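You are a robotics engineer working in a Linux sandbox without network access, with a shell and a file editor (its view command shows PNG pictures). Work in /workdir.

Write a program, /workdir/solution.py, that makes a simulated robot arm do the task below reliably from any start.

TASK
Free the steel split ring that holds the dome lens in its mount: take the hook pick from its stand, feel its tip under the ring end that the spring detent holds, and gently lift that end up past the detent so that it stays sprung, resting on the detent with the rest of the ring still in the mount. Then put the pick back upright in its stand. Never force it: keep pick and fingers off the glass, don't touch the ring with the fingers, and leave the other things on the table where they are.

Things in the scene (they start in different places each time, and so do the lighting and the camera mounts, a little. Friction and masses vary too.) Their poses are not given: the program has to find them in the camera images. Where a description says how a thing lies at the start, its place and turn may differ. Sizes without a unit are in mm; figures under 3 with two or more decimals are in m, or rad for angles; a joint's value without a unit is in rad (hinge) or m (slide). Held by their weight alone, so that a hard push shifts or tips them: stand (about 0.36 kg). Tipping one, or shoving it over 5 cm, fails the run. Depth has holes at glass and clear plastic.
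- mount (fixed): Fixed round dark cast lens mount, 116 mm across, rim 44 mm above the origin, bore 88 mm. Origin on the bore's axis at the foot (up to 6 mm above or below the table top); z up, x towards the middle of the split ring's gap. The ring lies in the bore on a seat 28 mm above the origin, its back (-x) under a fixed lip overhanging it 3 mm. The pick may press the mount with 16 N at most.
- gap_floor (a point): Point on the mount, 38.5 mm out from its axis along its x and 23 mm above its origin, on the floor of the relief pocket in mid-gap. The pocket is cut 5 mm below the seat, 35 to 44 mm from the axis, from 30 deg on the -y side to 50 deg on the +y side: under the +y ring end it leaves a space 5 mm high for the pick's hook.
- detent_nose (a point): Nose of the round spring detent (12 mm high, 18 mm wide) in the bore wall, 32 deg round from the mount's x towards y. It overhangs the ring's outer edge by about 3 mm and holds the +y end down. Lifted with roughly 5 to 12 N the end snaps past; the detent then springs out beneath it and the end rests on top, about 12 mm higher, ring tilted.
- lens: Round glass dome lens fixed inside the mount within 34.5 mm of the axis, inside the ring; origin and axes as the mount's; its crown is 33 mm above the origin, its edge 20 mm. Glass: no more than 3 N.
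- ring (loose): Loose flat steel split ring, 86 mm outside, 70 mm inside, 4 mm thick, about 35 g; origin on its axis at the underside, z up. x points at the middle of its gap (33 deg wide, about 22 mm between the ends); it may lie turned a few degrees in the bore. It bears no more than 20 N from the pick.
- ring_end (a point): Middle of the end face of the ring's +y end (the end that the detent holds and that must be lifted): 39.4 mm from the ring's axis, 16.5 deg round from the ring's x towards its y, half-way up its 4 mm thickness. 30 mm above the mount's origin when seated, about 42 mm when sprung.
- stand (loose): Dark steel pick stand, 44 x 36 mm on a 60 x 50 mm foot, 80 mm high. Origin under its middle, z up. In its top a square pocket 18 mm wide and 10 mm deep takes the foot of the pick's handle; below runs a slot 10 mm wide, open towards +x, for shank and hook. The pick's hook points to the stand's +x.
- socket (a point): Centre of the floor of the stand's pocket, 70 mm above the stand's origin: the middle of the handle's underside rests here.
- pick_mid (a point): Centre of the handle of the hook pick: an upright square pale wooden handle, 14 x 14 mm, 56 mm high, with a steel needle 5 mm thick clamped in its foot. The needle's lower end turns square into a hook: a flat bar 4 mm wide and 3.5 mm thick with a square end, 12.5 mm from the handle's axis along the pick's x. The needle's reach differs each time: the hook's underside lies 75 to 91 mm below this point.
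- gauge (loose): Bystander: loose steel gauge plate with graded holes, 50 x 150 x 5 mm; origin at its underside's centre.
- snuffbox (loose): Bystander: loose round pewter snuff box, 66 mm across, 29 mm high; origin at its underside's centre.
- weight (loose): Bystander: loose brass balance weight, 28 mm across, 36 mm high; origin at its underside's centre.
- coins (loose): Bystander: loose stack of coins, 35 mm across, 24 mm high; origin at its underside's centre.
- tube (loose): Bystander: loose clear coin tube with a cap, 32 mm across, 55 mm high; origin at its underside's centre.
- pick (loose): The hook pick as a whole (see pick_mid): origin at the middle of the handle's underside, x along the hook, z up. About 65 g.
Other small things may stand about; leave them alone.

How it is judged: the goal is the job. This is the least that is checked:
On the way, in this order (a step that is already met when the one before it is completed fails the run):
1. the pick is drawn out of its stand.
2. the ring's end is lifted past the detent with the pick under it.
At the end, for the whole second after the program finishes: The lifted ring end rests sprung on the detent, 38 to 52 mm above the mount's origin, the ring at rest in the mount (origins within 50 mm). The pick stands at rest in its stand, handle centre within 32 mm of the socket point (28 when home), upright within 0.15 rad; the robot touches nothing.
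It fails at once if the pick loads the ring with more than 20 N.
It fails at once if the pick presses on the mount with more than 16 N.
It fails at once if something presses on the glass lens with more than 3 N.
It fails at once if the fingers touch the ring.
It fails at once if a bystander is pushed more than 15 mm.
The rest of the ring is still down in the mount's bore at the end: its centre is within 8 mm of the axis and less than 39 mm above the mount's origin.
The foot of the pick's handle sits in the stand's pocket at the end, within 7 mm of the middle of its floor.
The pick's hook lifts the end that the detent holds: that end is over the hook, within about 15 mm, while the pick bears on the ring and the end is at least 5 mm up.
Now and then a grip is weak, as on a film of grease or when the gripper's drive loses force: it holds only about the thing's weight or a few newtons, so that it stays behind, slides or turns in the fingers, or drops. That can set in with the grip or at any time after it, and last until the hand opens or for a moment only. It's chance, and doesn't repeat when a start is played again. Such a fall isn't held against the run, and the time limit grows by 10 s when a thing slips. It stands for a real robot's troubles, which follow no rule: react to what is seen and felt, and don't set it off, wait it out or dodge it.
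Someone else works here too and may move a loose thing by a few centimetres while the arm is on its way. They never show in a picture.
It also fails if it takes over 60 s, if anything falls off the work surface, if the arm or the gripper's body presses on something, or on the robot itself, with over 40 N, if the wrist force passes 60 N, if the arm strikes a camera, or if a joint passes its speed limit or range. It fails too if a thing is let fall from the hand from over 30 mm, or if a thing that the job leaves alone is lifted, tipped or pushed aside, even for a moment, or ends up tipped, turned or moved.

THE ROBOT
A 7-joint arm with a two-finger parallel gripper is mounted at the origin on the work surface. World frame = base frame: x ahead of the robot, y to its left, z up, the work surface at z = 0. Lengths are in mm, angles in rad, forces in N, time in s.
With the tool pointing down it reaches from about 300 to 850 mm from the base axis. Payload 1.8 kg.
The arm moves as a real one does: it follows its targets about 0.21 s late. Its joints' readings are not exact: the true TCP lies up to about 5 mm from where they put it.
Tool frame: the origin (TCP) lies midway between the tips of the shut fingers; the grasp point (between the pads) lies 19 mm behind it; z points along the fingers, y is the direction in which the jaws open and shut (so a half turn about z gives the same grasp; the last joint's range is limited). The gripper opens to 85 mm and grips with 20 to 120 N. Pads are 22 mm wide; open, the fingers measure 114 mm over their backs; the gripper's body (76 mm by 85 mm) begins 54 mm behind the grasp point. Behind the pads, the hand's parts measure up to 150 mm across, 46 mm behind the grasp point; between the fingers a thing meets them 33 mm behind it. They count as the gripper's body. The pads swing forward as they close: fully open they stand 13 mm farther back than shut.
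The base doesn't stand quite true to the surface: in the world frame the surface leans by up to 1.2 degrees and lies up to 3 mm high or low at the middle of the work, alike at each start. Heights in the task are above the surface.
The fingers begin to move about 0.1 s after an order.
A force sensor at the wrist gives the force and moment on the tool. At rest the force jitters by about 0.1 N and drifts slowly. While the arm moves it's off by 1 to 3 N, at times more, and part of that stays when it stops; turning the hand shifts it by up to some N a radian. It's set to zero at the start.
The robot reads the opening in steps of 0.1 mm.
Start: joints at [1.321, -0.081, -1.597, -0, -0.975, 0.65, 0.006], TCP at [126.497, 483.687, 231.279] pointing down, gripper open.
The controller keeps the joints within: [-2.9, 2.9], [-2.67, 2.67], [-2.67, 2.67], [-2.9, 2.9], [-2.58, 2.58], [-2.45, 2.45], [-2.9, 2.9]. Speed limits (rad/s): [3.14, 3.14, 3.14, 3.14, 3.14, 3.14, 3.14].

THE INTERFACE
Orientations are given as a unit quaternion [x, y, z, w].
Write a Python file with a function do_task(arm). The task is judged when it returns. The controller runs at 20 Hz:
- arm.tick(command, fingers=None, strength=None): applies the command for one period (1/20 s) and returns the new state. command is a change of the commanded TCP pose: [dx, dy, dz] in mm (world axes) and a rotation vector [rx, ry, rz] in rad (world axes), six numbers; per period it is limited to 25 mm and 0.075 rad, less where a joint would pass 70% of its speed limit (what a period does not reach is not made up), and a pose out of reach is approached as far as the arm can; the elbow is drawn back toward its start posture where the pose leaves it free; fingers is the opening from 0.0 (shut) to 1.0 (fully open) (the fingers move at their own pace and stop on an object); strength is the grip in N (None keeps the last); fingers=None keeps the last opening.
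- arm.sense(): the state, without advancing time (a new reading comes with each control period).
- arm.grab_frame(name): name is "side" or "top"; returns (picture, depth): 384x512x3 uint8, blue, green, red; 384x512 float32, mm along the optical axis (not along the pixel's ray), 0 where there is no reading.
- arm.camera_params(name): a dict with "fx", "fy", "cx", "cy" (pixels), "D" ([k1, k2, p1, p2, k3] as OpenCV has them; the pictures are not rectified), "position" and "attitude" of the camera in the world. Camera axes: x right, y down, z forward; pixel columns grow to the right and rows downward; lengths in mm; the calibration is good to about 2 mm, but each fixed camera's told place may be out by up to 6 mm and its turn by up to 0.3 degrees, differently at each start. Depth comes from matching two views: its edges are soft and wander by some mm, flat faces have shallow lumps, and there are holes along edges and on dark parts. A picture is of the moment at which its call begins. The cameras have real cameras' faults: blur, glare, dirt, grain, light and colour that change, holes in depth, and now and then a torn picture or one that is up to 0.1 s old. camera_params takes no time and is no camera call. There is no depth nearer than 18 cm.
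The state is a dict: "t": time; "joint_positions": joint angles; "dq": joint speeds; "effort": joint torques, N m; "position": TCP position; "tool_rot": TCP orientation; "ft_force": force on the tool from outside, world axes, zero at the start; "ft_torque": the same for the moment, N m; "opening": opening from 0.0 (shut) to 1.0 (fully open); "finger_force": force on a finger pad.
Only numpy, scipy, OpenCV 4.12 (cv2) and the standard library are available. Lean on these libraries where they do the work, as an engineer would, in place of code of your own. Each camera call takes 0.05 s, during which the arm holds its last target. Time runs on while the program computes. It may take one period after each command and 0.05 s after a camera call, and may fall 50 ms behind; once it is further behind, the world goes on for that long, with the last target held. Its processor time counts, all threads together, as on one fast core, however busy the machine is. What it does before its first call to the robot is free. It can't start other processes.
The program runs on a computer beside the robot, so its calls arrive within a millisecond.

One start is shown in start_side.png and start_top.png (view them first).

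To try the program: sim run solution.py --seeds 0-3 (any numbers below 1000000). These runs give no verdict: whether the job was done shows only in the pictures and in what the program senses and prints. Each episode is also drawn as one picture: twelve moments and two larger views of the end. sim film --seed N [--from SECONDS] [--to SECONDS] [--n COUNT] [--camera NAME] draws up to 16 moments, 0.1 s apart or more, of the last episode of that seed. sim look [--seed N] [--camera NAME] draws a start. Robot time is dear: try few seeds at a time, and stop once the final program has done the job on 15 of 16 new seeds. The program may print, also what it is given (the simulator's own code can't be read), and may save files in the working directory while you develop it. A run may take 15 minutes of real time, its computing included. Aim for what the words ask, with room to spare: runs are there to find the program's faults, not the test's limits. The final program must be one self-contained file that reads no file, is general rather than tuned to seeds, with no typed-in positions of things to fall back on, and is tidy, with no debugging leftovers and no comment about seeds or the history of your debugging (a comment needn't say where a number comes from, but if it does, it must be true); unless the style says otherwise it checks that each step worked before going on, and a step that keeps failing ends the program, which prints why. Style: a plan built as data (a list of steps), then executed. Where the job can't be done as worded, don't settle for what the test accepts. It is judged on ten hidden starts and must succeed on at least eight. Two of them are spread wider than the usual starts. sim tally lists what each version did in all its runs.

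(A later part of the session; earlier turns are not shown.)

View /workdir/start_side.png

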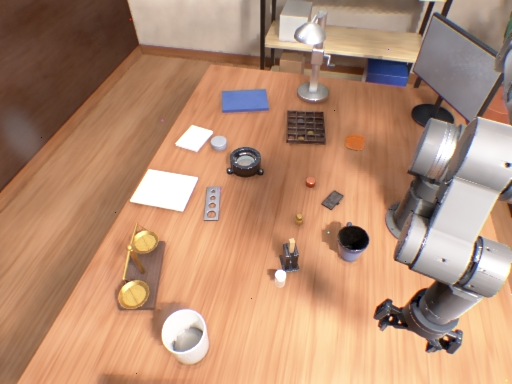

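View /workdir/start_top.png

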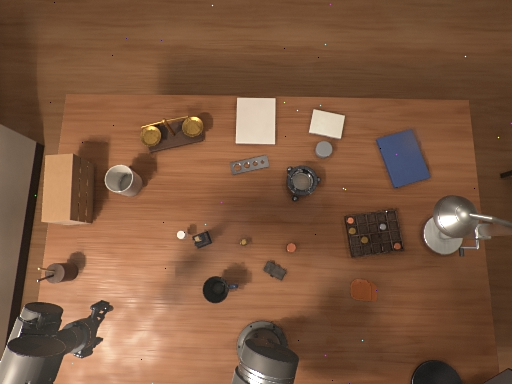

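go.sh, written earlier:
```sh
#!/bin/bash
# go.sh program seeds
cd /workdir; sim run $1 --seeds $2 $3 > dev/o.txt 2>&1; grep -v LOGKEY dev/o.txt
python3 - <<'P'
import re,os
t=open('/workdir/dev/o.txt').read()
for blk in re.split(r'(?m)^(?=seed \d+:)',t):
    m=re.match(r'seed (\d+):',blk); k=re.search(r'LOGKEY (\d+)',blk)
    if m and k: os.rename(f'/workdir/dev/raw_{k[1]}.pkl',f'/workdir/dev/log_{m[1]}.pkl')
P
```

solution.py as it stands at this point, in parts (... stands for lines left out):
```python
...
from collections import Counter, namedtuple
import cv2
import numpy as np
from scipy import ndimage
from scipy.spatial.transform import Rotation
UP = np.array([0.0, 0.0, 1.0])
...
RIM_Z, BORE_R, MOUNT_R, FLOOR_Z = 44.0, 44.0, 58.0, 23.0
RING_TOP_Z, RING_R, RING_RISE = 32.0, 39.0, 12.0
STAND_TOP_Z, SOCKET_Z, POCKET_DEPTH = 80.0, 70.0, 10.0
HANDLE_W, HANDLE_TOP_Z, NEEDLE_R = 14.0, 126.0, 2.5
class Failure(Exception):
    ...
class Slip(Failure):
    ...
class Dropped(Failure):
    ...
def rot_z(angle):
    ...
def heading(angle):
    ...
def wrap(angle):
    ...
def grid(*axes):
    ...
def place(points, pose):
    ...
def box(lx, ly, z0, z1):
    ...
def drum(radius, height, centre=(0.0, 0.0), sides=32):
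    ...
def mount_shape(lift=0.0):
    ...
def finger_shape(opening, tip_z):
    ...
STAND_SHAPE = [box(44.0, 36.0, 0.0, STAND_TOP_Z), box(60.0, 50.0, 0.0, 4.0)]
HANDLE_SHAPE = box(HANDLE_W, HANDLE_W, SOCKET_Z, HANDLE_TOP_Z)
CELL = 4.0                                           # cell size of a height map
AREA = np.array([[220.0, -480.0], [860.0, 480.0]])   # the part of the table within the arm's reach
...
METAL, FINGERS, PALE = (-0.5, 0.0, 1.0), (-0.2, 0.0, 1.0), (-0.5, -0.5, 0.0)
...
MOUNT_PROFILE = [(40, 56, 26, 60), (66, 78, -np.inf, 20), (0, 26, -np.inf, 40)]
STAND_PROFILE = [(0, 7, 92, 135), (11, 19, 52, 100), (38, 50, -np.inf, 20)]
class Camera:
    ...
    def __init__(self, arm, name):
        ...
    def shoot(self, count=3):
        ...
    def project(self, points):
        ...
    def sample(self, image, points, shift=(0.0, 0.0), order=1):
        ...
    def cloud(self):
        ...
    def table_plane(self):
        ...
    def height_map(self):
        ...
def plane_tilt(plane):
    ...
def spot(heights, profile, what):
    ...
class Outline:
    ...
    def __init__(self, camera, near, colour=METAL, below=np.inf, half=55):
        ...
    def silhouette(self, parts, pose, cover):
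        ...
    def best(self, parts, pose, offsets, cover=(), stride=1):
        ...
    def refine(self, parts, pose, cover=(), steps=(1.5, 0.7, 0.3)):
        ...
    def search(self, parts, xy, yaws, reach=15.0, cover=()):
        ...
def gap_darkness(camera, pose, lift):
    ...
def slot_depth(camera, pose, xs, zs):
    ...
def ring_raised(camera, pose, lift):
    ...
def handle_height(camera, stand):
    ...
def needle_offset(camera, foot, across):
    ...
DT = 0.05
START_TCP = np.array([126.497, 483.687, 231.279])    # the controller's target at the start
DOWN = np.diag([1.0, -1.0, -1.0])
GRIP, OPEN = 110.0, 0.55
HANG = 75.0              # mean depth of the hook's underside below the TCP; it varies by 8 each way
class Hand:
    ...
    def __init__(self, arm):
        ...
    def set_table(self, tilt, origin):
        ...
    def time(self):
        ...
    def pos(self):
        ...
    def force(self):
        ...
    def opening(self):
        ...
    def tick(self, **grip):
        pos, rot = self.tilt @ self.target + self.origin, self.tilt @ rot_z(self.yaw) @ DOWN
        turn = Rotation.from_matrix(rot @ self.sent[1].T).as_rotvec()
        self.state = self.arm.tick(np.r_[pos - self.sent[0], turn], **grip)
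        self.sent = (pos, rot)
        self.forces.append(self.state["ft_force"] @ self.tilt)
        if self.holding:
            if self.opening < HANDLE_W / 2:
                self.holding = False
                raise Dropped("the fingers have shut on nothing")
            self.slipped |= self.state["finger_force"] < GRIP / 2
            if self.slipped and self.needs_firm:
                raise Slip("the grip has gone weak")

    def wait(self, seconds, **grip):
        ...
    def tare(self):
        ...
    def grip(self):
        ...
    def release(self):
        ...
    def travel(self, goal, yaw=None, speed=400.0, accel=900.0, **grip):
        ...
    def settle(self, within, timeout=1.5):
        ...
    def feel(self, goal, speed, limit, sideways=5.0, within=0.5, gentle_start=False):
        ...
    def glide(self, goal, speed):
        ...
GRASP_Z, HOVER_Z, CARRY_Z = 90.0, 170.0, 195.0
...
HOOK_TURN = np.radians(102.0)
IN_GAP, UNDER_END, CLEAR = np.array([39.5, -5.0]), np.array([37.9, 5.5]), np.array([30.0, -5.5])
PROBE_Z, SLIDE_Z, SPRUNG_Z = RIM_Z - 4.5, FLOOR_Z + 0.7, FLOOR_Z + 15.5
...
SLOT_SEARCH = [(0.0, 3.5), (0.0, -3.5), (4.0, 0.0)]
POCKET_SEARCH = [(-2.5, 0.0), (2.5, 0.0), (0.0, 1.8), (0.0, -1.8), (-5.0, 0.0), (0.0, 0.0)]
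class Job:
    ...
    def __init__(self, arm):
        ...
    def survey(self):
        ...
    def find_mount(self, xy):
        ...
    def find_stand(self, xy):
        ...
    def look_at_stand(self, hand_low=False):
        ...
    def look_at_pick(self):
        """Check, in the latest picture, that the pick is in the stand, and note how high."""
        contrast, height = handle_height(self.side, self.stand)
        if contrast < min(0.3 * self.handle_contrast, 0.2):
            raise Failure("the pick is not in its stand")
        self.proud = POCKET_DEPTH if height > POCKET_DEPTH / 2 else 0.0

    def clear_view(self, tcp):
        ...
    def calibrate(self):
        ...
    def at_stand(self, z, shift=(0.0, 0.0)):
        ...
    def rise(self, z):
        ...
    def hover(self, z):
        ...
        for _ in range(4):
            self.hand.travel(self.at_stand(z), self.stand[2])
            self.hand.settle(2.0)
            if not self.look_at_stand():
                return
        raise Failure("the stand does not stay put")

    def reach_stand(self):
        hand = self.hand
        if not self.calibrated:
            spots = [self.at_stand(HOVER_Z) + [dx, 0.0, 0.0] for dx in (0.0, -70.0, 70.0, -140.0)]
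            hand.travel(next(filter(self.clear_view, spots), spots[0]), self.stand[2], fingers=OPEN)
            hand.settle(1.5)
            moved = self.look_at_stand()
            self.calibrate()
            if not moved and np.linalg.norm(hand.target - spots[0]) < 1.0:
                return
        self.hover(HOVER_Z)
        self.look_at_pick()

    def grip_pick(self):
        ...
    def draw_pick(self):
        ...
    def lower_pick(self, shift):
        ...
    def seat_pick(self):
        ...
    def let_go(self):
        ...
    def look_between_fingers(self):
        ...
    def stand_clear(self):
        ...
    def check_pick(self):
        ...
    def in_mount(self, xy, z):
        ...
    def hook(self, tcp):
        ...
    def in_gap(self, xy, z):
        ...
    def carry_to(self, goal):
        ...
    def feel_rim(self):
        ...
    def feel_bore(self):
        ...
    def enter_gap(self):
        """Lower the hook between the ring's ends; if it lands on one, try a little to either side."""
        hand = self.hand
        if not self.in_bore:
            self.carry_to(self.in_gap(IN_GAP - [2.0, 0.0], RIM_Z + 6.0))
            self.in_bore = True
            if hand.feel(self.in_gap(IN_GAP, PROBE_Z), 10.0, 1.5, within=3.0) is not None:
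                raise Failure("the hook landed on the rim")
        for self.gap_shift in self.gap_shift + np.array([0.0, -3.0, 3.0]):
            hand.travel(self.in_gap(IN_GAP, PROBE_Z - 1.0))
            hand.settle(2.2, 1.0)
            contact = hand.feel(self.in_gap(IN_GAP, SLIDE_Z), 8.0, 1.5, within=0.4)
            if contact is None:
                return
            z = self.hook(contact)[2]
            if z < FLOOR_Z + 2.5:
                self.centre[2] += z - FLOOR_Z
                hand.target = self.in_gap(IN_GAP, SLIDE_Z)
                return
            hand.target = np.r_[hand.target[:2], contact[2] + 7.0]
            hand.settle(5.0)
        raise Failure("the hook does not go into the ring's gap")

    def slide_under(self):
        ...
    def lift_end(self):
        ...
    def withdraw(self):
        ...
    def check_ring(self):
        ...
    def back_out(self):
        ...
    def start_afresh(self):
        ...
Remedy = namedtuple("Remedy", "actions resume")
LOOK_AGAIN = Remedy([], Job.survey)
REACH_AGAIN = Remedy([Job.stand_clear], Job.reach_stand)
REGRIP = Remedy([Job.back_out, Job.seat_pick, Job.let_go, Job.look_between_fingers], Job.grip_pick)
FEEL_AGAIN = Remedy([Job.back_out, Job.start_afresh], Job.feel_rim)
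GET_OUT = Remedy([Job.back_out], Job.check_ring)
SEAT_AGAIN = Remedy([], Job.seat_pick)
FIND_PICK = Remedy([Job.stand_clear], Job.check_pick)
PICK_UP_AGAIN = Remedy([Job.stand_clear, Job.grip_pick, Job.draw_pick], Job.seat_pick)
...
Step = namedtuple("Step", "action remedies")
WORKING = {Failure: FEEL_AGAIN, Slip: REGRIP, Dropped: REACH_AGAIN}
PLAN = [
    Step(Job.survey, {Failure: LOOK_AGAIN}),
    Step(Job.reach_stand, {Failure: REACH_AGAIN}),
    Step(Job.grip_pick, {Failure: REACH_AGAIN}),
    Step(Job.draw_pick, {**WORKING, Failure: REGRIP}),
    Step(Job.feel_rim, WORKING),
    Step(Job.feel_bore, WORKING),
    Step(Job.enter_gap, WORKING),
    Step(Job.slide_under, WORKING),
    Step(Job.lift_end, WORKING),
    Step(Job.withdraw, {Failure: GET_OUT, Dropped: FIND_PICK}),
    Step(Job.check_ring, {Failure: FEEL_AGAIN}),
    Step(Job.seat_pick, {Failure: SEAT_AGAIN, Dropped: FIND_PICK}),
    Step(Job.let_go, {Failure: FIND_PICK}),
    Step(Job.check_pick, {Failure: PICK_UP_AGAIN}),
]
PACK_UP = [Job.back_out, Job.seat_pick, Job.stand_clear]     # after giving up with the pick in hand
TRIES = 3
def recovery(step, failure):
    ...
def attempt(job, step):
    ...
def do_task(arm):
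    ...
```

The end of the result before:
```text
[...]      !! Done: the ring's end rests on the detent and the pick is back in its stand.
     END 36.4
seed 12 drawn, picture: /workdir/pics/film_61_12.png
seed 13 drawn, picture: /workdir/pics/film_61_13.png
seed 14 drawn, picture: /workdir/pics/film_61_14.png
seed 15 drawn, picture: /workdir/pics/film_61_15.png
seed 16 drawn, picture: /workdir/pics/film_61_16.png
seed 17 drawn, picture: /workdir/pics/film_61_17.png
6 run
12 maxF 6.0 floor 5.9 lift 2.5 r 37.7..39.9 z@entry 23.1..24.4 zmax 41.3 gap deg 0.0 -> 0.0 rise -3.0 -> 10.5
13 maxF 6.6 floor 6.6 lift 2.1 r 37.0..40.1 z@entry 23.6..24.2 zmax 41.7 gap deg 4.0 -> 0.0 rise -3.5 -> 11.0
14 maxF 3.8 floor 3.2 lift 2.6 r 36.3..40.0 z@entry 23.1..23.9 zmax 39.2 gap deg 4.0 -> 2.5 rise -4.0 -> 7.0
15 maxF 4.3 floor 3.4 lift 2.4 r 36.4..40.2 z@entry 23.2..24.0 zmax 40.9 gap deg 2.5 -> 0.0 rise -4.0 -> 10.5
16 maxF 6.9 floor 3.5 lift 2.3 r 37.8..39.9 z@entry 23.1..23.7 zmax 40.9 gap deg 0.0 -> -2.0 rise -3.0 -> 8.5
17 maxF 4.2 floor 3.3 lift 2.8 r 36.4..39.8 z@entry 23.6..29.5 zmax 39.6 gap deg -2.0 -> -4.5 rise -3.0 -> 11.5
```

```bash
cd /workdir; python3 - <<'E'
s=open('solution.py').read()
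def rep(a,b):
    global s
    assert s.count(a)==1,(s.count(a),a); s=s.replace(a,b)
rep('''        turn = Rotation.from_matrix(rot @ self.sent[1].T).as_rotvec()
        self.state = self.arm.tick(np.r_[pos - self.sent[0], turn], **grip)
        self.sent = (pos, rot)
''','''        step, turn = pos - self.sent[0], Rotation.from_matrix(rot @ self.sent[1].T).as_rotvec()
        step *= MAX_STEP / max(np.linalg.norm(step), MAX_STEP)
        self.state = self.arm.tick(np.r_[step, turn], **grip)
        self.sent = (self.sent[0] + step, rot)
''')
rep("DT = 0.05\n","DT, MAX_STEP = 0.05, 22.0                            # the controller drops what exceeds its limits\n")
rep("height > POCKET_DEPTH / 2 else","height > 0.7 * POCKET_DEPTH else")
rep('''            spots = [self.at_stand(HOVER_Z) + [dx, 0.0, 0.0] for dx in (0.0, -70.0, 70.0, -140.0)]
            hand.travel(next(filter(self.clear_view, spots), spots[0]), self.stand[2], fingers=OPEN)
''','''            above = self.at_stand(HOVER_Z)
            aside = [above + [dx, 0.0, 0.0] for dx in (-70.0, -140.0, 70.0)]
            spots = [above] + [tcp for tcp in aside if 340.0 < np.hypot(*tcp[:2]) < 740.0]
            hand.travel(next(filter(self.clear_view, spots), above), self.stand[2], fingers=OPEN)
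''')
rep("np.linalg.norm(hand.target - spots[0]) < 1.0","np.allclose(hand.target, above)")
rep('''    def reach_stand(self):
''','''    def reach_stand(self):
        """Get above the pick with open fingers; the first time, calibrate the side camera on them."""
''')
rep('''            hand.travel(self.in_gap(IN_GAP, PROBE_Z - 1.0))
''','''            self.gap_shift = shift
            hand.travel(self.in_gap(IN_GAP, PROBE_Z - 1.0))
''')
rep("for self.gap_shift in self.gap_shift","for shift in self.gap_shift")
open('solution.py','w').write(s)
E
sed -n '275,$p' solution.py; awk 'length>112' solution.py; python3 -m pyflakes solution.py 2>&1 | head
```

```text
               for z in np.arange(-6.0, 19.0, 1.5))


def needle_offset(camera, foot, across):
    """How far along `across` the needle hangs from the point `foot`; 0 if it cannot be made out."""
    offsets = np.arange(-6.0, 6.1, 0.2)
    line = foot + offsets[:, None, None] * np.r_[across, 0.0] - np.arange(10.0, 42.0, 1.5)[:, None] * UP
    wood = camera.picture @ np.float32(METAL)
    left, middle, right = (camera.sample(wood, line, (du, 0.0), 3) for du in (-2.0, 0.0, 2.0))
    contrast = np.mean((left + right) / 2 - middle, 1) / max(np.median([left, right]), 1.0)
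    k = contrast.argmax()
    return offsets[k] if contrast[k] > 0.06 and 0 < k < len(offsets) - 1 else 0.0


# ------------------------------------------------------------------------ moving and feeling
DT, MAX_STEP = 0.05, 22.0                            # the controller drops what exceeds its limits
START_TCP = np.array([126.497, 483.687, 231.279])    # the controller's target at the start
DOWN = np.diag([1.0, -1.0, -1.0])
GRIP, OPEN = 110.0, 0.55
HANG = 75.0              # mean depth of the hook's underside below the TCP; it varies by 8 each way


class Hand:
    """Moves the tool, pointing down, in the table's frame, and keeps track of what it feels."""

    def __init__(self, arm):
        self.arm = arm
        self.state = arm.sense()
        self.tilt, self.origin = np.eye(3), np.zeros(3)
        x = Rotation.from_quat(self.state["tool_rot"]).apply([1.0, 0.0, 0.0])
        self.target, self.yaw = START_TCP, np.arctan2(x[1], x[0])
        self.sent = (START_TCP, rot_z(self.yaw) @ DOWN)
        self.forces, self.zero = [np.zeros(3)], np.zeros(3)
        self.holding = False         # the pick should be between the fingers
        self.slipped = False         # this grip has been weak at some time
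        self.needs_firm = False      # a weak grip interrupts the current step

    def set_table(self, tilt, origin):
        self.tilt, self.origin = tilt, origin
        self.target = (self.sent[0] - origin) @ tilt

    @property
    def time(self):
        return self.arm.sense()["t"]

    @property
    def pos(self):
        """Measured TCP position; with the pick, plus the sway that the hand's tilt gives the hook."""
        axis = Rotation.from_quat(self.state["tool_rot"]).apply(UP) @ self.tilt
        return (self.state["position"] - self.origin) @ self.tilt + self.holding * HANG * (axis + UP)

    @property
    def force(self):
        return self.forces[-1] - self.zero

    @property
    def opening(self):
        return 85.0 * self.state["opening"]

    def tick(self, **grip):
        pos, rot = self.tilt @ self.target + self.origin, self.tilt @ rot_z(self.yaw) @ DOWN
        step, turn = pos - self.sent[0], Rotation.from_matrix(rot @ self.sent[1].T).as_rotvec()
        step *= MAX_STEP / max(np.linalg.norm(step), MAX_STEP)
        self.state = self.arm.tick(np.r_[step, turn], **grip)
        self.sent = (self.sent[0] + step, rot)
        self.forces.append(self.state["ft_force"] @ self.tilt)
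        if self.holding:
            if self.opening < HANDLE_W / 2:
                self.holding = False
                raise Dropped("the fingers have shut on nothing")
            self.slipped |= self.state["finger_force"] < GRIP / 2
            if self.slipped and self.needs_firm:
                raise Slip("the grip has gone weak")

    def wait(self, seconds, **grip):
        for _ in range(round(seconds / DT)):
            self.tick(**grip)

    def tare(self):
        self.wait(2 * DT)
        self.zero = np.mean(self.forces[-4:], 0)

    def grip(self):
        self.wait(0.5, fingers=0.0, strength=GRIP)
        if abs(self.opening - HANDLE_W) > 3.5:
            raise Failure(f"the fingers stopped {self.opening:.0f} mm apart, not on the handle")
        self.holding, self.slipped = True, False

    def release(self):
        self.holding = False
        self.wait(0.4, fingers=OPEN)

    def travel(self, goal, yaw=None, speed=400.0, accel=900.0, **grip):
        """A smooth move through free space."""
        start, start_yaw = self.target, self.yaw
        turn = 0.0 if yaw is None else yaw - start_yaw
        length = np.linalg.norm(goal - start)
        duration = max(1.5 * length / speed, np.sqrt(6 * length / accel), 1.5 * abs(turn), DT)
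        for u in np.linspace(0, 1, int(np.ceil(duration / DT)) + 1)[1:]:
            u = u * u * (3 - 2 * u)
            self.target, self.yaw = start + u * (goal - start), start_yaw + u * turn
            self.tick(**grip)
            if np.linalg.norm(self.force) > 14.0 + np.linalg.norm(self.zero):
                self.target = self.pos
                raise Failure("the hand met something on its way")

    def settle(self, within, timeout=1.5):
        for _ in range(round(timeout / DT)):
            if np.linalg.norm(self.pos - self.target) < within:
                return
            self.tick()

    def feel(self, goal, speed, limit, sideways=5.0, within=0.5, gentle_start=False):
        """Move straight to the goal. On a contact, stop pushing and return where it was; else None.

        The joints stick when they reverse and come free one by one, which sways the hand;
        a gentle start creeps until the hand is under way, which keeps that sway small.
        """
        start, patience, pace = self.pos, round(1.0 / DT), 0.0
        way = (goal - self.target) / max(np.linalg.norm(goal - self.target), 1e-9)
        while patience:
            left = max((goal - self.target) @ way, 0.0)
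            stuck = gentle_start and (self.pos - start) @ way < 1.5
            pace = min(7.0 if stuck else speed, pace + 12.0, max(8.0, np.sqrt(300.0 * left)))
            self.target = self.target + way * min(pace * DT, left)
            self.tick()
            against = -self.force @ way
            if against > limit or np.linalg.norm(self.force + against * way) > sideways:
                contact = self.pos
                self.target = self.target + way * ((contact - self.target) @ way - 1.0)
                return contact
            if left < 1e-6:
                patience -= 1
                if (goal - self.pos) @ way < within:
                    break
        return None

    def glide(self, goal, speed):
        """Move level to the goal just above a floor, yielding to it; return the distance left."""
        start, give = self.target, 0.0
        length = max(np.linalg.norm((goal - start)[:2]), 1e-9)
        way = np.r_[(goal - start)[:2] / length, 0.0]
        for k in range(1, round((length / speed + 1.2) / DT)):
            give += 0.5 * (np.clip(0.7 * (self.force[2] - 0.7), 0.0, 4.0) - give)
            self.target = goal + way * min(k * speed * DT - length, 0.0) + give * UP
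            self.tick()
            left = (goal - self.pos) @ way
            if -self.force @ way > 3.0 or np.linalg.norm(self.force) > 11.0:
                self.target = self.pos + give * UP
                break
            if left < 1.0 and k * speed * DT >= length:
                break
        return left


# ----------------------------------------------------------------------------------- the job
# Heights of the TCP.
GRASP_Z, HOVER_Z, CARRY_Z = 90.0, 170.0, 195.0

# In the mount's frame: the hook's direction, places of the needle, heights of the hook's underside.
HOOK_TURN = np.radians(102.0)
IN_GAP, UNDER_END, CLEAR = np.array([39.5, -5.0]), np.array([37.9, 5.5]), np.array([30.0, -5.5])
PROBE_Z, SLIDE_Z, SPRUNG_Z = RIM_Z - 4.5, FLOOR_Z + 0.7, FLOOR_Z + 15.5

# Shifts to try, in the stand's frame, when the pick lands beside the slot or beside the pocket.
SLOT_SEARCH = [(0.0, 3.5), (0.0, -3.5), (4.0, 0.0)]
POCKET_SEARCH = [(-2.5, 0.0), (2.5, 0.0), (0.0, 1.8), (0.0, -1.8), (-5.0, 0.0), (0.0, 0.0)]


class Job:
    """The steps of the plan, and what they have found out so far."""

    def __init__(self, arm):
        self.hand = Hand(arm)
        self.side, self.top = Camera(arm, "side"), Camera(arm, "top")
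        self.mount = self.stand = None   # poses as the side camera sees them
        self.lift = 0.0                  # height of the mount's origin
        self.bias = np.zeros(2)          # TCP target minus the place that the side camera sees
        self.calibrated = False          # the bias has been checked against the fingers
        self.backdrop = None             # the side camera's picture of the table without the hand
        self.stand_contrast = self.handle_contrast = self.ring_seated = None
        self.proud = 0.0                 # how far the pick stands above its seat
        self.centre = None               # TCP position that puts the hook at the mount's origin
        self.felt = False                # the centre has been found by touch
        self.gap_shift = 0.0             # how far the ring's gap lies off the mount's x
        self.in_bore = False             # the hook may be below the rim

    # ---- looking
    def survey(self):
        cameras = (self.side, self.top)
        for camera in cameras:
            camera.shoot(5)
        if self.backdrop is None:
            planes = [camera.table_plane() for camera in cameras]
            table = np.mean(planes, 0)
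            tilt, origin = plane_tilt(table), table[2] * UP
            self.hand.set_table(tilt, origin)
            for camera, plane in zip(cameras, planes):
                camera.pos, camera.rot = (camera.pos - origin) @ tilt, plane_tilt(plane).T @ camera.rot
        self.backdrop = self.side.picture @ np.float32(FINGERS)
        heights = self.top.height_map()
        self.find_mount(spot(heights, MOUNT_PROFILE, "mount"))
        self.find_stand(spot(heights, STAND_PROFILE, "stand with the pick"))

    def find_mount(self, xy):
        side, top = Outline(self.side, [*xy, 30.0]), Outline(self.top, [*xy, 30.0])
        _, from_top = top.search(mount_shape(), xy, np.radians(np.arange(-60, 60, 6)))
        _, rough = side.search(mount_shape(), xy, [from_top[2]], 20.0)
        fits = [(*side.refine(mount_shape(z), rough, steps=(1.2, 0.4)), z) for z in np.arange(-6, 6.1, 1.5)]
        score, from_side, self.lift = max(fits, key=lambda fit: fit[0])
        _, from_top = top.refine(mount_shape(self.lift), from_top, steps=(0.7, 0.3))
        if score < 0.3 or abs(from_side[2] - from_top[2]) > 0.1:
            raise Failure("the cameras do not agree on the mount")
        third = max(grid([0.0], [0.0], np.radians([-120, 0, 120])),
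                    key=lambda turn: gap_darkness(self.side, from_side + turn, self.lift)
                    + gap_darkness(self.top, from_top + turn, self.lift))
        self.mount = np.r_[from_side[:2], (from_side[2] + from_top[2]) / 2] + third
        self.ring_seated = ring_raised(self.side, self.mount, self.lift)

    def find_stand(self, xy):
        side, top = Outline(self.side, [*xy, 40.0]), Outline(self.top, [*xy, 40.0])
        _, from_top = top.search(STAND_SHAPE, xy, np.radians(np.arange(0, 180, 10)), cover=[HANDLE_SHAPE])
        self.stand_contrast, from_side = side.search(STAND_SHAPE, xy, [from_top[2]], 20.0, [HANDLE_SHAPE])
        if self.stand_contrast < 0.35 or abs(from_side[2] - from_top[2]) > 0.15:
            raise Failure("the cameras do not agree on the stand")
        # The outline is the same after a half turn: keep the end that faces the side camera
        # unless the depth pictures clearly show the slot at the other one.
        half = np.array([0.0, 0.0, np.pi])
        near, far = (slot_depth(self.top, pose, [14.0, 17.0, 20.0], [STAND_TOP_Z])
                     for pose in (from_top, from_top + half))
        near += slot_depth(self.side, from_side, [22.0], np.arange(20.0, 76.0, 5.0))
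        self.stand = from_side - (far > near + 12.0) * half
        self.bias = (from_top - from_side)[:2] / 2
        self.handle_contrast = handle_height(self.side, self.stand)[0]

    def look_at_stand(self, hand_low=False):
        """Update the stand's pose; return whether it has clearly been moved.

        Fingers next to the stand spoil its outline, so then only a clear move is believed.
        """
        self.side.shoot()
        last, cover = self.stand, [HANDLE_SHAPE]
        outline = Outline(self.side, [*last[:2], 40.0])
        score, pose = outline.refine(STAND_SHAPE, last, cover)
        if score < 0.75 * self.stand_contrast or np.linalg.norm((pose - last)[:2]) > 3.0:
            yaws = last[2] + np.radians([-24, -12, 0, 12, 24])
            wide = outline.search(STAND_SHAPE, last[:2], yaws, 65.0, cover)
            score, pose = max((score, pose), wide, key=lambda fit: fit[0])
        if score < 0.5 * self.stand_contrast:
            raise Failure("the stand cannot be made out")
        moved = np.linalg.norm((pose - last) * [1, 1, 30]) > 5.0
        if moved or not hand_low:
            self.stand = pose
        return moved

    def look_at_pick(self):
        """Check, in the latest picture, that the pick is in the stand, and note how high."""
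        contrast, height = handle_height(self.side, self.stand)
        if contrast < min(0.3 * self.handle_contrast, 0.2):
            raise Failure("the pick is not in its stand")
        self.proud = POCKET_DEPTH if height > 0.7 * POCKET_DEPTH else 0.0

    def clear_view(self, tcp):
        """Whether the side camera would see the fingers against a plain, light background."""
        behind = place(grid([0.0], np.arange(-40.0, 41.0, 8.0), tcp[2] + np.arange(-10.0, 31.0, 8.0)),
                       [*tcp[:2], self.stand[2]])
        ground = self.side.sample(self.backdrop, behind + grid([-60.0, 0.0, 60.0], [0.0], [0.0])[:, None])
        return np.percentile(ground[1], 10) > 0.62 * np.percentile(ground, 70)

    def calibrate(self):
        """Compare where the side camera sees the open fingers with where the joints put them."""
        hand = self.hand
        tcp = hand.pos
        outline = Outline(self.side, tcp, FINGERS, below=tcp[2] + 30.0, half=45)
        parts, pose = finger_shape(hand.opening, tcp[2]), np.r_[tcp[:2] - self.bias, hand.yaw]
        for a in (np.arange(-12.0, 12.1, 1.5), np.arange(-0.9, 1.0, 0.3)):
            score, pose = outline.best(parts, pose, grid(a, a, [0.0]))
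        if score > 0.4:
            # Along the line of sight a wrong height looks the same, so trust that part by half.
            sight = (tcp - self.side.pos)[:2] / np.linalg.norm((tcp - self.side.pos)[:2])
            change = tcp[:2] - pose[:2] - self.bias
            self.bias = self.bias + change - 0.5 * (change @ sight) * sight
        self.calibrated = True

    # ---- at the stand
    def at_stand(self, z, shift=(0.0, 0.0)):
        return np.r_[self.stand[:2] + self.bias + rot_z(self.stand[2])[:2, :2] @ shift, z]

    def rise(self, z):
        if self.hand.target[2] < z:
            self.hand.travel(np.r_[self.hand.target[:2], z], speed=200.0, accel=600.0)

    def hover(self, z):
        """Come to rest above the stand, following it if it has been moved."""
        for _ in range(4):
            self.hand.travel(self.at_stand(z), self.stand[2])
            self.hand.settle(2.0)
            if not self.look_at_stand():
                return
        raise Failure("the stand does not stay put")

    def reach_stand(self):
        """Get above the pick with open fingers; the first time, calibrate the side camera on them."""
        hand = self.hand
        if not self.calibrated:
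            above = self.at_stand(HOVER_Z)
            aside = [above + [dx, 0.0, 0.0] for dx in (-70.0, -140.0, 70.0)]
            spots = [above] + [tcp for tcp in aside if 340.0 < np.hypot(*tcp[:2]) < 740.0]
            hand.travel(next(filter(self.clear_view, spots), above), self.stand[2], fingers=OPEN)
            hand.settle(1.5)
            moved = self.look_at_stand()
            self.calibrate()
            if not moved and np.allclose(hand.target, above):
                return
        self.hover(HOVER_Z)
        self.look_at_pick()

    def grip_pick(self):
        """Come up to the grasp from just below, so that the joints need not reverse to draw the pick."""
        hand = self.hand
        grasp = self.at_stand(GRASP_Z + self.proud)
        hand.travel(np.r_[grasp[:2], hand.target[2]], self.stand[2])
        hand.tare()
        if hand.feel(grasp - 4.0 * UP, 90.0, 5.0, within=1.5) is not None:
            raise Failure("a finger met the pick or the stand")
        hand.target = grasp + UP
        hand.wait(0.3)
        if self.look_at_stand(hand_low=True):
            raise Failure("the stand has been moved")
        hand.settle(0.8, 0.8)
        hand.grip()

    def draw_pick(self):
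        hand = self.hand
        gripped_at, pick = hand.target, self.stand[:2]
        hand.travel(np.r_[gripped_at[:2], CARRY_Z], speed=150.0, accel=450.0)
        hand.settle(3.0)
        tcp = hand.pos
        self.side.shoot()
        # The jaws have centred the pick on the TCP; see where that has put the needle.
        across = heading(hand.yaw + np.pi / 2)
        foot = np.r_[pick + (tcp - gripped_at)[:2], tcp[2] - (GRASP_Z - SOCKET_Z)]
        self.bias = gripped_at[:2] - (pick + needle_offset(self.side, foot, across) * across)

    def lower_pick(self, shift):
        """Lower the pick into the stand; return how far above its seat it came to bear."""
        hand = self.hand
        hand.travel(self.at_stand(hand.target[2], shift), self.stand[2])
        hand.settle(1.0, 0.8)
        hand.tare()
        contact, far = None, hand.target[2] > GRASP_Z + 25.0
        if far:
            contact = hand.feel(self.at_stand(GRASP_Z + 15.0, shift), 50.0, 3.0, within=8.0, gentle_start=True)
        if contact is None:
            contact = hand.feel(self.at_stand(GRASP_Z - 4.0, shift), 14.0, 2.0, gentle_start=not far)
        return 0.0 if contact is None else contact[2] - GRASP_Z

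    def seat_pick(self):
        """The height at which the pick stops tells whether it is home, or what it has landed on."""
        hand = self.hand
        if np.linalg.norm((hand.target - self.at_stand(0.0))[:2]) > 8.0 or hand.target[2] > HOVER_Z:
            self.rise(CARRY_Z)
            self.hover(CARRY_Z)
        elif hand.target[2] < GRASP_Z + POCKET_DEPTH / 2:
            return
        slot, pocket = list(SLOT_SEARCH), list(POCKET_SEARCH)
        shift = in_slot = np.zeros(2)
        while True:
            high = self.lower_pick(shift)
            # A pick that has slid down in the fingers reaches its seat early.
            beside_slot = high > (40.0 if hand.slipped else POCKET_DEPTH + 7.0)
            beside_pocket = POCKET_DEPTH - 2.0 < high <= POCKET_DEPTH + 7.0
            if beside_slot and slot:
                shift = in_slot = np.array(slot.pop(0))
            elif beside_pocket and pocket:
                shift = in_slot + pocket.pop(0)
            elif beside_slot or (beside_pocket and not hand.slipped):
                self.rise(CARRY_Z)
                raise Failure("the pick does not go into its stand")
            else:
                self.bias = self.at_stand(0.0, shift)[:2] - self.stand[:2]
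                return
            hand.target = np.r_[hand.target[:2], GRASP_Z + high + 8.0]
            hand.settle(5.0)
            hand.target = hand.target - 3.0 * UP

    def let_go(self):
        self.hand.release()

    def look_between_fingers(self):
        self.look_at_stand(hand_low=True)
        self.look_at_pick()

    def stand_clear(self):
        self.hand.release()
        self.in_bore = False
        self.rise(HOVER_Z)

    def check_pick(self):
        self.rise(HOVER_Z)
        self.hover(HOVER_Z)
        self.look_at_pick()
        if self.proud:
            raise Failure("the pick stands on the edge of its pocket")

    # ---- at the mount
    def in_mount(self, xy, z):
        """TCP target that puts the needle at xy and the hook's underside at z of the mount's frame."""
        return self.centre + rot_z(self.mount[2]) @ np.r_[xy, z]

    def hook(self, tcp):
        """The inverse of in_mount."""
        return (tcp - self.centre) @ rot_z(self.mount[2])

    def in_gap(self, xy, z):
        return self.in_mount(rot_z(self.gap_shift / RING_R)[:2, :2] @ xy, z)

    def carry_to(self, goal):
        hand = self.hand
        self.rise(CARRY_Z)
        hand.travel(np.r_[goal[:2], CARRY_Z], wrap(self.mount[2] + HOOK_TURN))
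        hand.travel(goal, speed=120.0, accel=500.0)
        hand.settle(1.5)
        hand.tare()

    def feel_rim(self):
        """Touch the rim with the hook laid across it, which gives the hook's height."""
        if self.felt:
            return
        self.centre = np.r_[self.mount[:2] + self.bias, self.lift + HANG]
        rim = -56.0 * heading(HOOK_TURN)
        self.carry_to(self.in_mount(rim, RIM_Z + 15.0))
        contact = self.hand.feel(self.in_mount(rim, RIM_Z - 16.0), 9.0, 1.1)
        if contact is None:
            raise Slip("the hook did not come to bear on the rim")
        self.centre[2] = contact[2] - RIM_Z

    def feel_bore(self):
        """Touch the bore's wall in two places, well above the lens, which gives its axis."""
        if self.felt:
            return
        hand, back, contacts = self.hand, -heading(HOOK_TURN), []
        hand.target = self.in_mount(56.0 * back, RIM_Z + 7.0)
        hand.settle(6.0)
        hand.travel(self.in_mount(32.0 * back, RIM_Z + 4.0), accel=700.0)
        self.in_bore = True
        for way in (back, IN_GAP / np.linalg.norm(IN_GAP)):
            hand.travel(self.in_mount(33.0 * way, PROBE_Z), speed=100.0, accel=500.0)
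            hand.settle(2.0)
            hand.tare()
            contact = hand.feel(self.in_mount(54.0 * way, PROBE_Z), 11.0, 1.0)
            if contact is None:
                raise Slip("the needle did not come to bear on the bore's wall")
            contacts.append(contact[:2])
        a, b = contacts
        half = np.linalg.norm(b - a) / 2
        inward = np.array([a[1] - b[1], b[0] - a[0]]) / (2 * half)
        axis = (a + b) / 2 + inward * np.sqrt(max((BORE_R - NEEDLE_R) ** 2 - half ** 2, 0.0))
        if np.linalg.norm(axis - self.centre[:2]) > 13.0:
            raise Failure("the bore is not where it was seen")
        self.centre[:2], self.felt = axis, True

    def enter_gap(self):
        """Lower the hook between the ring's ends; if it lands on one, try a little to either side."""
        hand = self.hand
        if not self.in_bore:
            self.carry_to(self.in_gap(IN_GAP - [2.0, 0.0], RIM_Z + 6.0))
            self.in_bore = True
            if hand.feel(self.in_gap(IN_GAP, PROBE_Z), 10.0, 1.5, within=3.0) is not None:
                raise Failure("the hook landed on the rim")
        for shift in self.gap_shift + np.array([0.0, -3.0, 3.0]):
            self.gap_shift = shift
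            hand.travel(self.in_gap(IN_GAP, PROBE_Z - 1.0))
            hand.settle(2.2, 1.0)
            contact = hand.feel(self.in_gap(IN_GAP, SLIDE_Z), 8.0, 1.5, within=0.4)
            if contact is None:
                return
            z = self.hook(contact)[2]
            if z < FLOOR_Z + 2.5:
                self.centre[2] += z - FLOOR_Z
                hand.target = self.in_gap(IN_GAP, SLIDE_Z)
                return
            hand.target = np.r_[hand.target[:2], contact[2] + 7.0]
            hand.settle(5.0)
        raise Failure("the hook does not go into the ring's gap")

    def slide_under(self):
        if self.hand.glide(self.in_gap(UNDER_END, SLIDE_Z), 7.0) > 3.0:
            raise Failure("the hook does not slide under the ring's end")

    def lift_end(self):
        hand = self.hand
        first = len(hand.forces)
        if hand.feel(np.r_[hand.target[:2], self.centre[2] + SPRUNG_Z], 6.0, 14.0, sideways=8.0) is not None:
            raise Failure("the ring's end does not give way")
        load = np.convolve(hand.zero[2] - np.array(hand.forces[first:])[:, 2], np.ones(3) / 3, "valid")
        if load.max() < 0.9:
            raise Failure("the hook did not catch the ring's end")
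        if load[-1] > max(1.2, 0.7 * load.max()):
            raise Slip("the ring's end did not snap past the detent")

    def withdraw(self):
        """Take the hook out level, so that the end settles on the detent, then inwards and up."""
        hand = self.hand
        hand.feel(self.in_gap(IN_GAP - [1.0, 0.5], SPRUNG_Z), 12.0, 4.0, within=1.5)
        hand.feel(self.in_gap(CLEAR, SPRUNG_Z + 2.0), 25.0, 3.0, within=3.0)
        if hand.feel(self.in_gap(CLEAR, RIM_Z + 12.0), 40.0, 3.0, within=8.0) is not None:
            raise Failure("the hook is caught in the mount")
        self.in_bore = False
        self.rise(CARRY_Z)

    def check_ring(self):
        self.side.shoot()
        if ring_raised(self.side, self.mount, self.lift) < self.ring_seated + 0.9:
            raise Failure("the ring's end has not stayed up")

    def back_out(self):
        """Get the hook out of the mount from wherever a step has stopped, without lifting the ring."""
        hand = self.hand
        if not self.in_bore:
            return
        x, y, z = self.hook(hand.pos)
        if self.felt and x > CLEAR[0] + 3.0 and y > IN_GAP[1] + self.gap_shift + 1.5:
            if z < SPRUNG_Z - 2.0 or -hand.force[2] > 1.0:
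                if z > SLIDE_Z + 1.0:
                    hand.feel(self.in_mount([x, y], SLIDE_Z), 8.0, 1.5)
                z = SLIDE_Z
            if hand.glide(self.in_gap(IN_GAP, z), 8.0) > 2.0:
                raise Failure("the hook does not come out from under the ring")
            x, y, _ = self.hook(hand.target)
        off_wall = np.array([x, y]) * min(1.0, RING_R / np.hypot(x, y))
        hand.target = self.in_mount(off_wall, z)
        if hand.feel(self.in_mount(off_wall, RIM_Z + 12.0), 25.0, 2.0, 12.0, 8.0, gentle_start=True) is not None:
            raise Failure("the hook is caught in the mount")
        self.in_bore = False
        self.rise(CARRY_Z)

    def start_afresh(self):
        self.felt, self.gap_shift = False, 0.0


# ---------------------------------------------------------------------------------- the plan
# A remedy is the actions to take after a failure, and the step of the plan at which to go on.
Remedy = namedtuple("Remedy", "actions resume")
LOOK_AGAIN = Remedy([], Job.survey)
REACH_AGAIN = Remedy([Job.stand_clear], Job.reach_stand)
REGRIP = Remedy([Job.back_out, Job.seat_pick, Job.let_go, Job.look_between_fingers], Job.grip_pick)
FEEL_AGAIN = Remedy([Job.back_out, Job.start_afresh], Job.feel_rim)
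GET_OUT = Remedy([Job.back_out], Job.check_ring)
SEAT_AGAIN = Remedy([], Job.seat_pick)
FIND_PICK = Remedy([Job.stand_clear], Job.check_pick)
PICK_UP_AGAIN = Remedy([Job.stand_clear, Job.grip_pick, Job.draw_pick], Job.seat_pick)

# A step has a remedy for each kind of failure; a weak grip interrupts only those with one for Slip.
Step = namedtuple("Step", "action remedies")
WORKING = {Failure: FEEL_AGAIN, Slip: REGRIP, Dropped: REACH_AGAIN}
PLAN = [
    Step(Job.survey, {Failure: LOOK_AGAIN}),
    Step(Job.reach_stand, {Failure: REACH_AGAIN}),
    Step(Job.grip_pick, {Failure: REACH_AGAIN}),
    Step(Job.draw_pick, {**WORKING, Failure: REGRIP}),
    Step(Job.feel_rim, WORKING),
    Step(Job.feel_bore, WORKING),
    Step(Job.enter_gap, WORKING),
    Step(Job.slide_under, WORKING),
    Step(Job.lift_end, WORKING),
    Step(Job.withdraw, {Failure: GET_OUT, Dropped: FIND_PICK}),
    Step(Job.check_ring, {Failure: FEEL_AGAIN}),
    Step(Job.seat_pick, {Failure: SEAT_AGAIN, Dropped: FIND_PICK}),
    Step(Job.let_go, {Failure: FIND_PICK}),
    Step(Job.check_pick, {Failure: PICK_UP_AGAIN}),
]
PACK_UP = [Job.back_out, Job.seat_pick, Job.stand_clear]     # after giving up with the pick in hand
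TRIES = 3


def recovery(step, failure):
    """The steps that take the place of the rest of the plan after a failure."""
    remedy = step.remedies.get(type(failure), step.remedies[Failure])
    meanwhile = {Failure: remedy, Dropped: step.remedies.get(Dropped, remedy)}
    resume = [planned.action for planned in PLAN].index(remedy.resume)
    return [Step(action, meanwhile) for action in remedy.actions] + PLAN[resume:]


def attempt(job, step):
    """Carry out a step; return its failure, if any."""
    print(f"{job.hand.time:5.1f} s  {step.action.__name__}")
    job.hand.needs_firm = Slip in step.remedies
    try:
        step.action(job)
    except Failure as failure:
        print(f"{job.hand.time:5.1f} s  {step.action.__name__} failed: {failure}")
        return failure
    return None


def do_task(arm):
    job, queue, failures = Job(arm), list(PLAN), Counter()
    while queue:
        step = queue.pop(0)
        failure = attempt(job, step)
        if failure is None:
            continue
        failures[step.action] += 1
        if failures[step.action] == TRIES:
            print(f"Giving up: {step.action.__name__} has failed {TRIES} times: {failure}")
            for action in PACK_UP if job.hand.holding else []:
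                if attempt(job, Step(action, {})) is not None:
                    break
            return
        queue = recovery(step, failure)
    print("Done: the ring's end rests on the detent and the pick is back in its stand.")
        if hand.feel(self.in_mount(off_wall, RIM_Z + 12.0), 25.0, 2.0, 12.0, 8.0, gentle_start=True) is not None:
```

```bash
cd /workdir; python3 - <<'E'
s=open('solution.py').read()
def rep(a,b):
    global s
    assert s.count(a)==1,(s.count(a),a); s=s.replace(a,b)
rep("Step(Job.lift_end, WORKING)","Step(Job.lift_end, {**WORKING, Failure: GET_OUT})")
rep('''        if hand.feel(self.in_mount(off_wall, RIM_Z + 12.0), 25.0, 2.0, 12.0, 8.0, gentle_start=True) is not None:
''','''        above = self.in_mount(off_wall, RIM_Z + 12.0)
        if hand.feel(above, 25.0, 2.0, sideways=12.0, within=8.0, gentle_start=True) is not None:
''')
rep("DT, MAX_STEP = 0.05, 22.0                            # the controller drops what exceeds its limits\n","DT = 0.05\nMAX_STEP = 22.0                                      # per period; the controller drops what exceeds 25\n")
rep('''        """Move straight to the goal. On a contact, stop pushing and return where it was; else None.

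''','''        """Move straight to the goal. On a contact, stop pushing and return where it was; else None.

        A contact is a force over `limit` against the motion, or over `sideways` across it.
''')
open('solution.py','w').write(s)
E
rm dev/log_*.pkl; dev/go.sh dev/run.py 100-107 | grep -v drawn; cd dev; python3 st.py 100 101 102 103 104 105 106 107
```

```text
seed 100: ran (41.66 s, 0.31 s of it while the program computed)
  peaks (forces smoothed over 0.04 s; joint_speed as a share of its limit): {'wrist_N': 5.12, 'joint_speed': 0.44}
  printed:
    0.0:survey <ring -1.71> <handle 0.72 -2> 0.7:reach_stand <bias [1.2 0.1]> <handle 0.69 -2> 4.5:grip_pick 7.5:draw_pick 
     !!   7.6 s  draw_pick failed: the grip has gone weak
     7.6:back_out 7.6:seat_pick 7.6:let_go 8.0:look_between_fingers <handle 0.81 -3> 8.1:grip_pick 10.3:draw_pick <needle 1.8> 11.8:feel_rim <hit [ 11.7 -55.1  37. ]> 17.1:feel_bore <hit [  9.8 -46.8  39.3]> <hit [41.  -5.2 39.2]> 22.5:enter_gap 25.2:slide_under 26.8:lift_end 29.4:withdraw 32.5:check_ring <ring 1.54> 32.6:seat_pick <hit [0.  0.  1.2]> 38.2:let_go 38.6:check_pick <handle 0.74 -4> 
     !! Done: the ring's end rests on the detent and the pick is back in its stand.
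     END 40.0
    WEAK at [[ 7.6 44.3 13.3]]
seed 101: ran (37.23 s, 0.33 s of it while the program computed)
  peaks (forces smoothed over 0.04 s; joint_speed as a share of its limit): {'wrist_N': 9.35, 'joint_speed': 0.33}
  printed:
    0.1:survey <ring -1.70> <handle 0.75 0> 0.8:reach_stand <bias [0.4 2. ]> 4.4:grip_pick 7.4:draw_pick <needle 1.8> 8.9:feel_rim <hit [ 11.7 -54.7  47. ]> 13.0:feel_bore <hit [  8.3 -39.2  39.4]> <hit [42.7 -5.6 39.2]> 17.9:enter_gap 20.5:slide_under 22.1:lift_end 24.7:withdraw 27.6:check_ring <ring 0.72> 27.8:seat_pick <hit [ 0.3 -0.3  1. ]> 33.9:let_go 34.3:check_pick <handle 0.74 0> 
     !! Done: the ring's end rests on the detent and the pick is back in its stand.
     END 35.6
seed 102: ran (36.66 s, 0.31 s of it while the program computed)
  peaks (forces smoothed over 0.04 s; joint_speed as a share of its limit): {'wrist_N': 7.45, 'joint_speed': 0.34}
  printed:
    0.0:survey <ring -1.64> <handle 0.63 -3> 0.8:reach_stand <bias [1.3 2.1]> 3.3:grip_pick 6.3:draw_pick <needle 0.6> 7.8:feel_rim <hit [ 11.7 -55.   51.6]> 11.7:feel_bore <hit [  9.5 -45.1  39.4]> <hit [42.2 -5.3 39.2]> 17.1:enter_gap 19.8:slide_under 21.4:lift_end 24.1:withdraw 27.0:check_ring <ring 1.35> 27.1:seat_pick <hit [0.2 0.1 1.1]> 33.3:let_go 33.7:check_pick <handle 0.64 -3> 
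     !! Done: the ring's end rests on the detent and the pick is back in its stand.
     END 35.0
seed 103: ran (38.28 s, 0.28 s of it while the program computed)
  peaks (forces smoothed over 0.04 s; joint_speed as a share of its limit): {'wrist_N': 6.66, 'joint_speed': 0.39}
  printed:
    0.1:survey <ring -1.80> <handle 0.85 -4> 0.8:reach_stand <bias [ 2.2 -2. ]> 4.4:grip_pick 7.5:draw_pick <needle 0.2> 9.0:feel_rim <hit [ 12.  -54.9  48.6]> 13.1:feel_bore <hit [  9.6 -46.   39.4]> <hit [43.1 -5.7 39.1]> 18.9:enter_gap 21.6:slide_under 23.2:lift_end 25.8:withdraw 28.7:check_ring <ring -0.02> 28.9:seat_pick <hit [ 0.2 -0.3  1.1]> 35.0:let_go 35.4:check_pick <handle 0.86 -2> 
     !! Done: the ring's end rests on the detent and the pick is back in its stand.
     END 36.7
seed 104: ran (49.17 s, 0.22 s of it while the program computed)
  peaks (forces smoothed over 0.04 s; joint_speed as a share of its limit): {'wrist_N': 6.19, 'joint_speed': 0.28}
  printed:
    0.0:survey <ring -1.70> <handle 0.33 0> 0.7:reach_stand <bias [6.6 0.4]> 3.2:grip_pick 6.4:draw_pick <needle 0.0> 7.9:feel_rim 
     !!   9.7 s  feel_rim failed: the grip has gone weak
     9.7:back_out 9.7:seat_pick <hit [ 0.  -0.   5.2]> 16.1:let_go 16.5:look_between_fingers <handle 0.58 0> 16.6:grip_pick 18.8:draw_pick <needle 0.0> 20.3:feel_rim <hit [ 11.9 -55.   50. ]> 24.5:feel_bore <hit [  8.3 -43.3  38.5]> <hit [43.9 -5.9 39.2]> 29.9:enter_gap 32.3:slide_under 33.9:lift_end 36.4:withdraw 39.4:check_ring <ring 1.52> 39.5:seat_pick <hit [0.2 0.1 1.1]> 45.8:let_go 46.2:check_pick <handle 0.41 -3> 
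     !! Done: the ring's end rests on the detent and the pick is back in its stand.
     END 47.6
    WEAK at [[ 9.7 18.7 13.7]]
seed 105: ran (36.68 s, 0.23 s of it while the program computed)
  peaks (forces smoothed over 0.04 s; joint_speed as a share of its limit): {'wrist_N': 8.25, 'joint_speed': 0.34}
  printed:
    0.0:survey <ring -1.82> <handle 0.58 -2> 0.7:reach_stand <bias [4.2 3.1]> 3.1:grip_pick 6.2:draw_pick <needle 0.8> 7.7:feel_rim <hit [ 11.9 -55.1  44.6]> 12.3:feel_bore <hit [  9.2 -44.   39.4]> <hit [41.9 -5.2 39.1]> 17.5:enter_gap 20.2:slide_under 21.8:lift_end 24.4:withdraw 27.5:check_ring <ring 1.39> 27.6:seat_pick <hit [0.2 0.  1.1]> 33.4:let_go 33.8:check_pick <handle 0.58 -2> 
     !! Done: the ring's end rests on the detent and the pick is back in its stand.
     END 35.1
seed 106: ran (38.77 s, 0.22 s of it while the program computed)
  peaks (forces smoothed over 0.04 s; joint_speed as a share of its limit): {'wrist_N': 6.63, 'joint_speed': 0.3}
  printed:
    0.0:survey <ring -1.84> <handle 0.34 0> 0.7:reach_stand <bias [ 0.3 -5.4]> 4.1:grip_pick 7.1:draw_pick 
     !!   7.2 s  draw_pick failed: the grip has gone weak
     7.2:back_out 7.2:seat_pick 7.2:let_go 7.6:look_between_fingers <handle 0.43 0> 7.8:grip_pick 10.0:draw_pick <needle 2.2> 11.5:feel_rim <hit [ 11.7 -54.8  48.7]> 15.2:feel_bore <hit [  8.1 -38.5  39.5]> <hit [41.2 -5.2 39.3]> 19.8:enter_gap 22.4:slide_under 24.0:lift_end 26.6:withdraw 29.6:check_ring <ring 1.23> 29.7:seat_pick <hit [ 0.2 -0.3  1.1]> 35.5:let_go 35.9:check_pick <handle 0.40 2> 
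     !! Done: the ring's end rests on the detent and the pick is back in its stand.
     END 37.2
    WEAK at [[ 7.2 48.1 13.2]]
seed 107: ran (37.53 s, 0.28 s of it while the program computed)
  peaks (forces smoothed over 0.04 s; joint_speed as a share of its limit): {'wrist_N': 8.68, 'joint_speed': 0.46}
  printed:
    0.1:survey <ring -1.71> <handle 0.80 -2> 0.8:reach_stand <bias [ 1.7 -1.4]> 3.3:grip_pick 6.3:draw_pick <needle 1.6> 7.8:feel_rim <hit [ 11.6 -54.9  36.1]> 13.3:feel_bore <hit [  8.6 -43.2  39.3]> <hit [39.1 -4.7 39.2]> 18.3:enter_gap 20.9:slide_under 22.5:lift_end 25.1:withdraw 28.2:check_ring <ring 1.20> 28.3:seat_pick <hit [0.2 0.1 1.1]> 34.2:let_go 34.6:check_pick <handle 0.77 -2> 
     !! Done: the ring's end rests on the detent and the pick is back in its stand.
     END 35.9
8 run
100 maxF 2.8 floor 2.1 lift 2.3 r 37.7..39.9 z@entry 23.3..23.3 zmax 40.6 gap deg 0.5 -> 1.0 rise -2.5 -> 19.5
101 maxF 4.2 floor 2.7 lift 2.6 r 37.8..39.9 z@entry 23.2..23.3 zmax 40.6 gap deg -0.5 -> 1.5 rise -4.0 -> 6.5
102 maxF 4.2 floor 2.7 lift 2.6 r 36.2..39.8 z@entry 23.0..23.8 zmax 39.9 gap deg 3.0 -> 4.0 rise -4.0 -> 7.5
103 maxF 6.9 floor 3.5 lift 2.5 r 36.3..39.8 z@entry 22.9..23.9 zmax 40.0 gap deg 2.0 -> 1.0 rise -4.0 -> 5.5
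104 maxF 4.6 floor 2.1 lift 2.4 r 37.7..39.9 z@entry 23.3..23.5 zmax 40.0 gap deg 3.0 -> 1.0 rise -3.0 -> 12.0
105 maxF 4.5 floor 4.0 lift 2.6 r 36.3..39.8 z@entry 22.9..23.9 zmax 40.0 gap deg -2.0 -> -0.5 rise -4.0 -> 11.0
106 maxF 3.6 floor 2.3 lift 1.9 r 37.6..39.9 z@entry 23.2..23.3 zmax 40.4 gap deg 4.0 -> 1.5 rise -3.0 -> 10.5
107 maxF 5.1 floor 5.1 lift 2.8 r 36.6..39.9 z@entry 23.6..24.4 zmax 41.2 gap deg -1.0 -> -2.5 rise -4.0 -> 10.5
```

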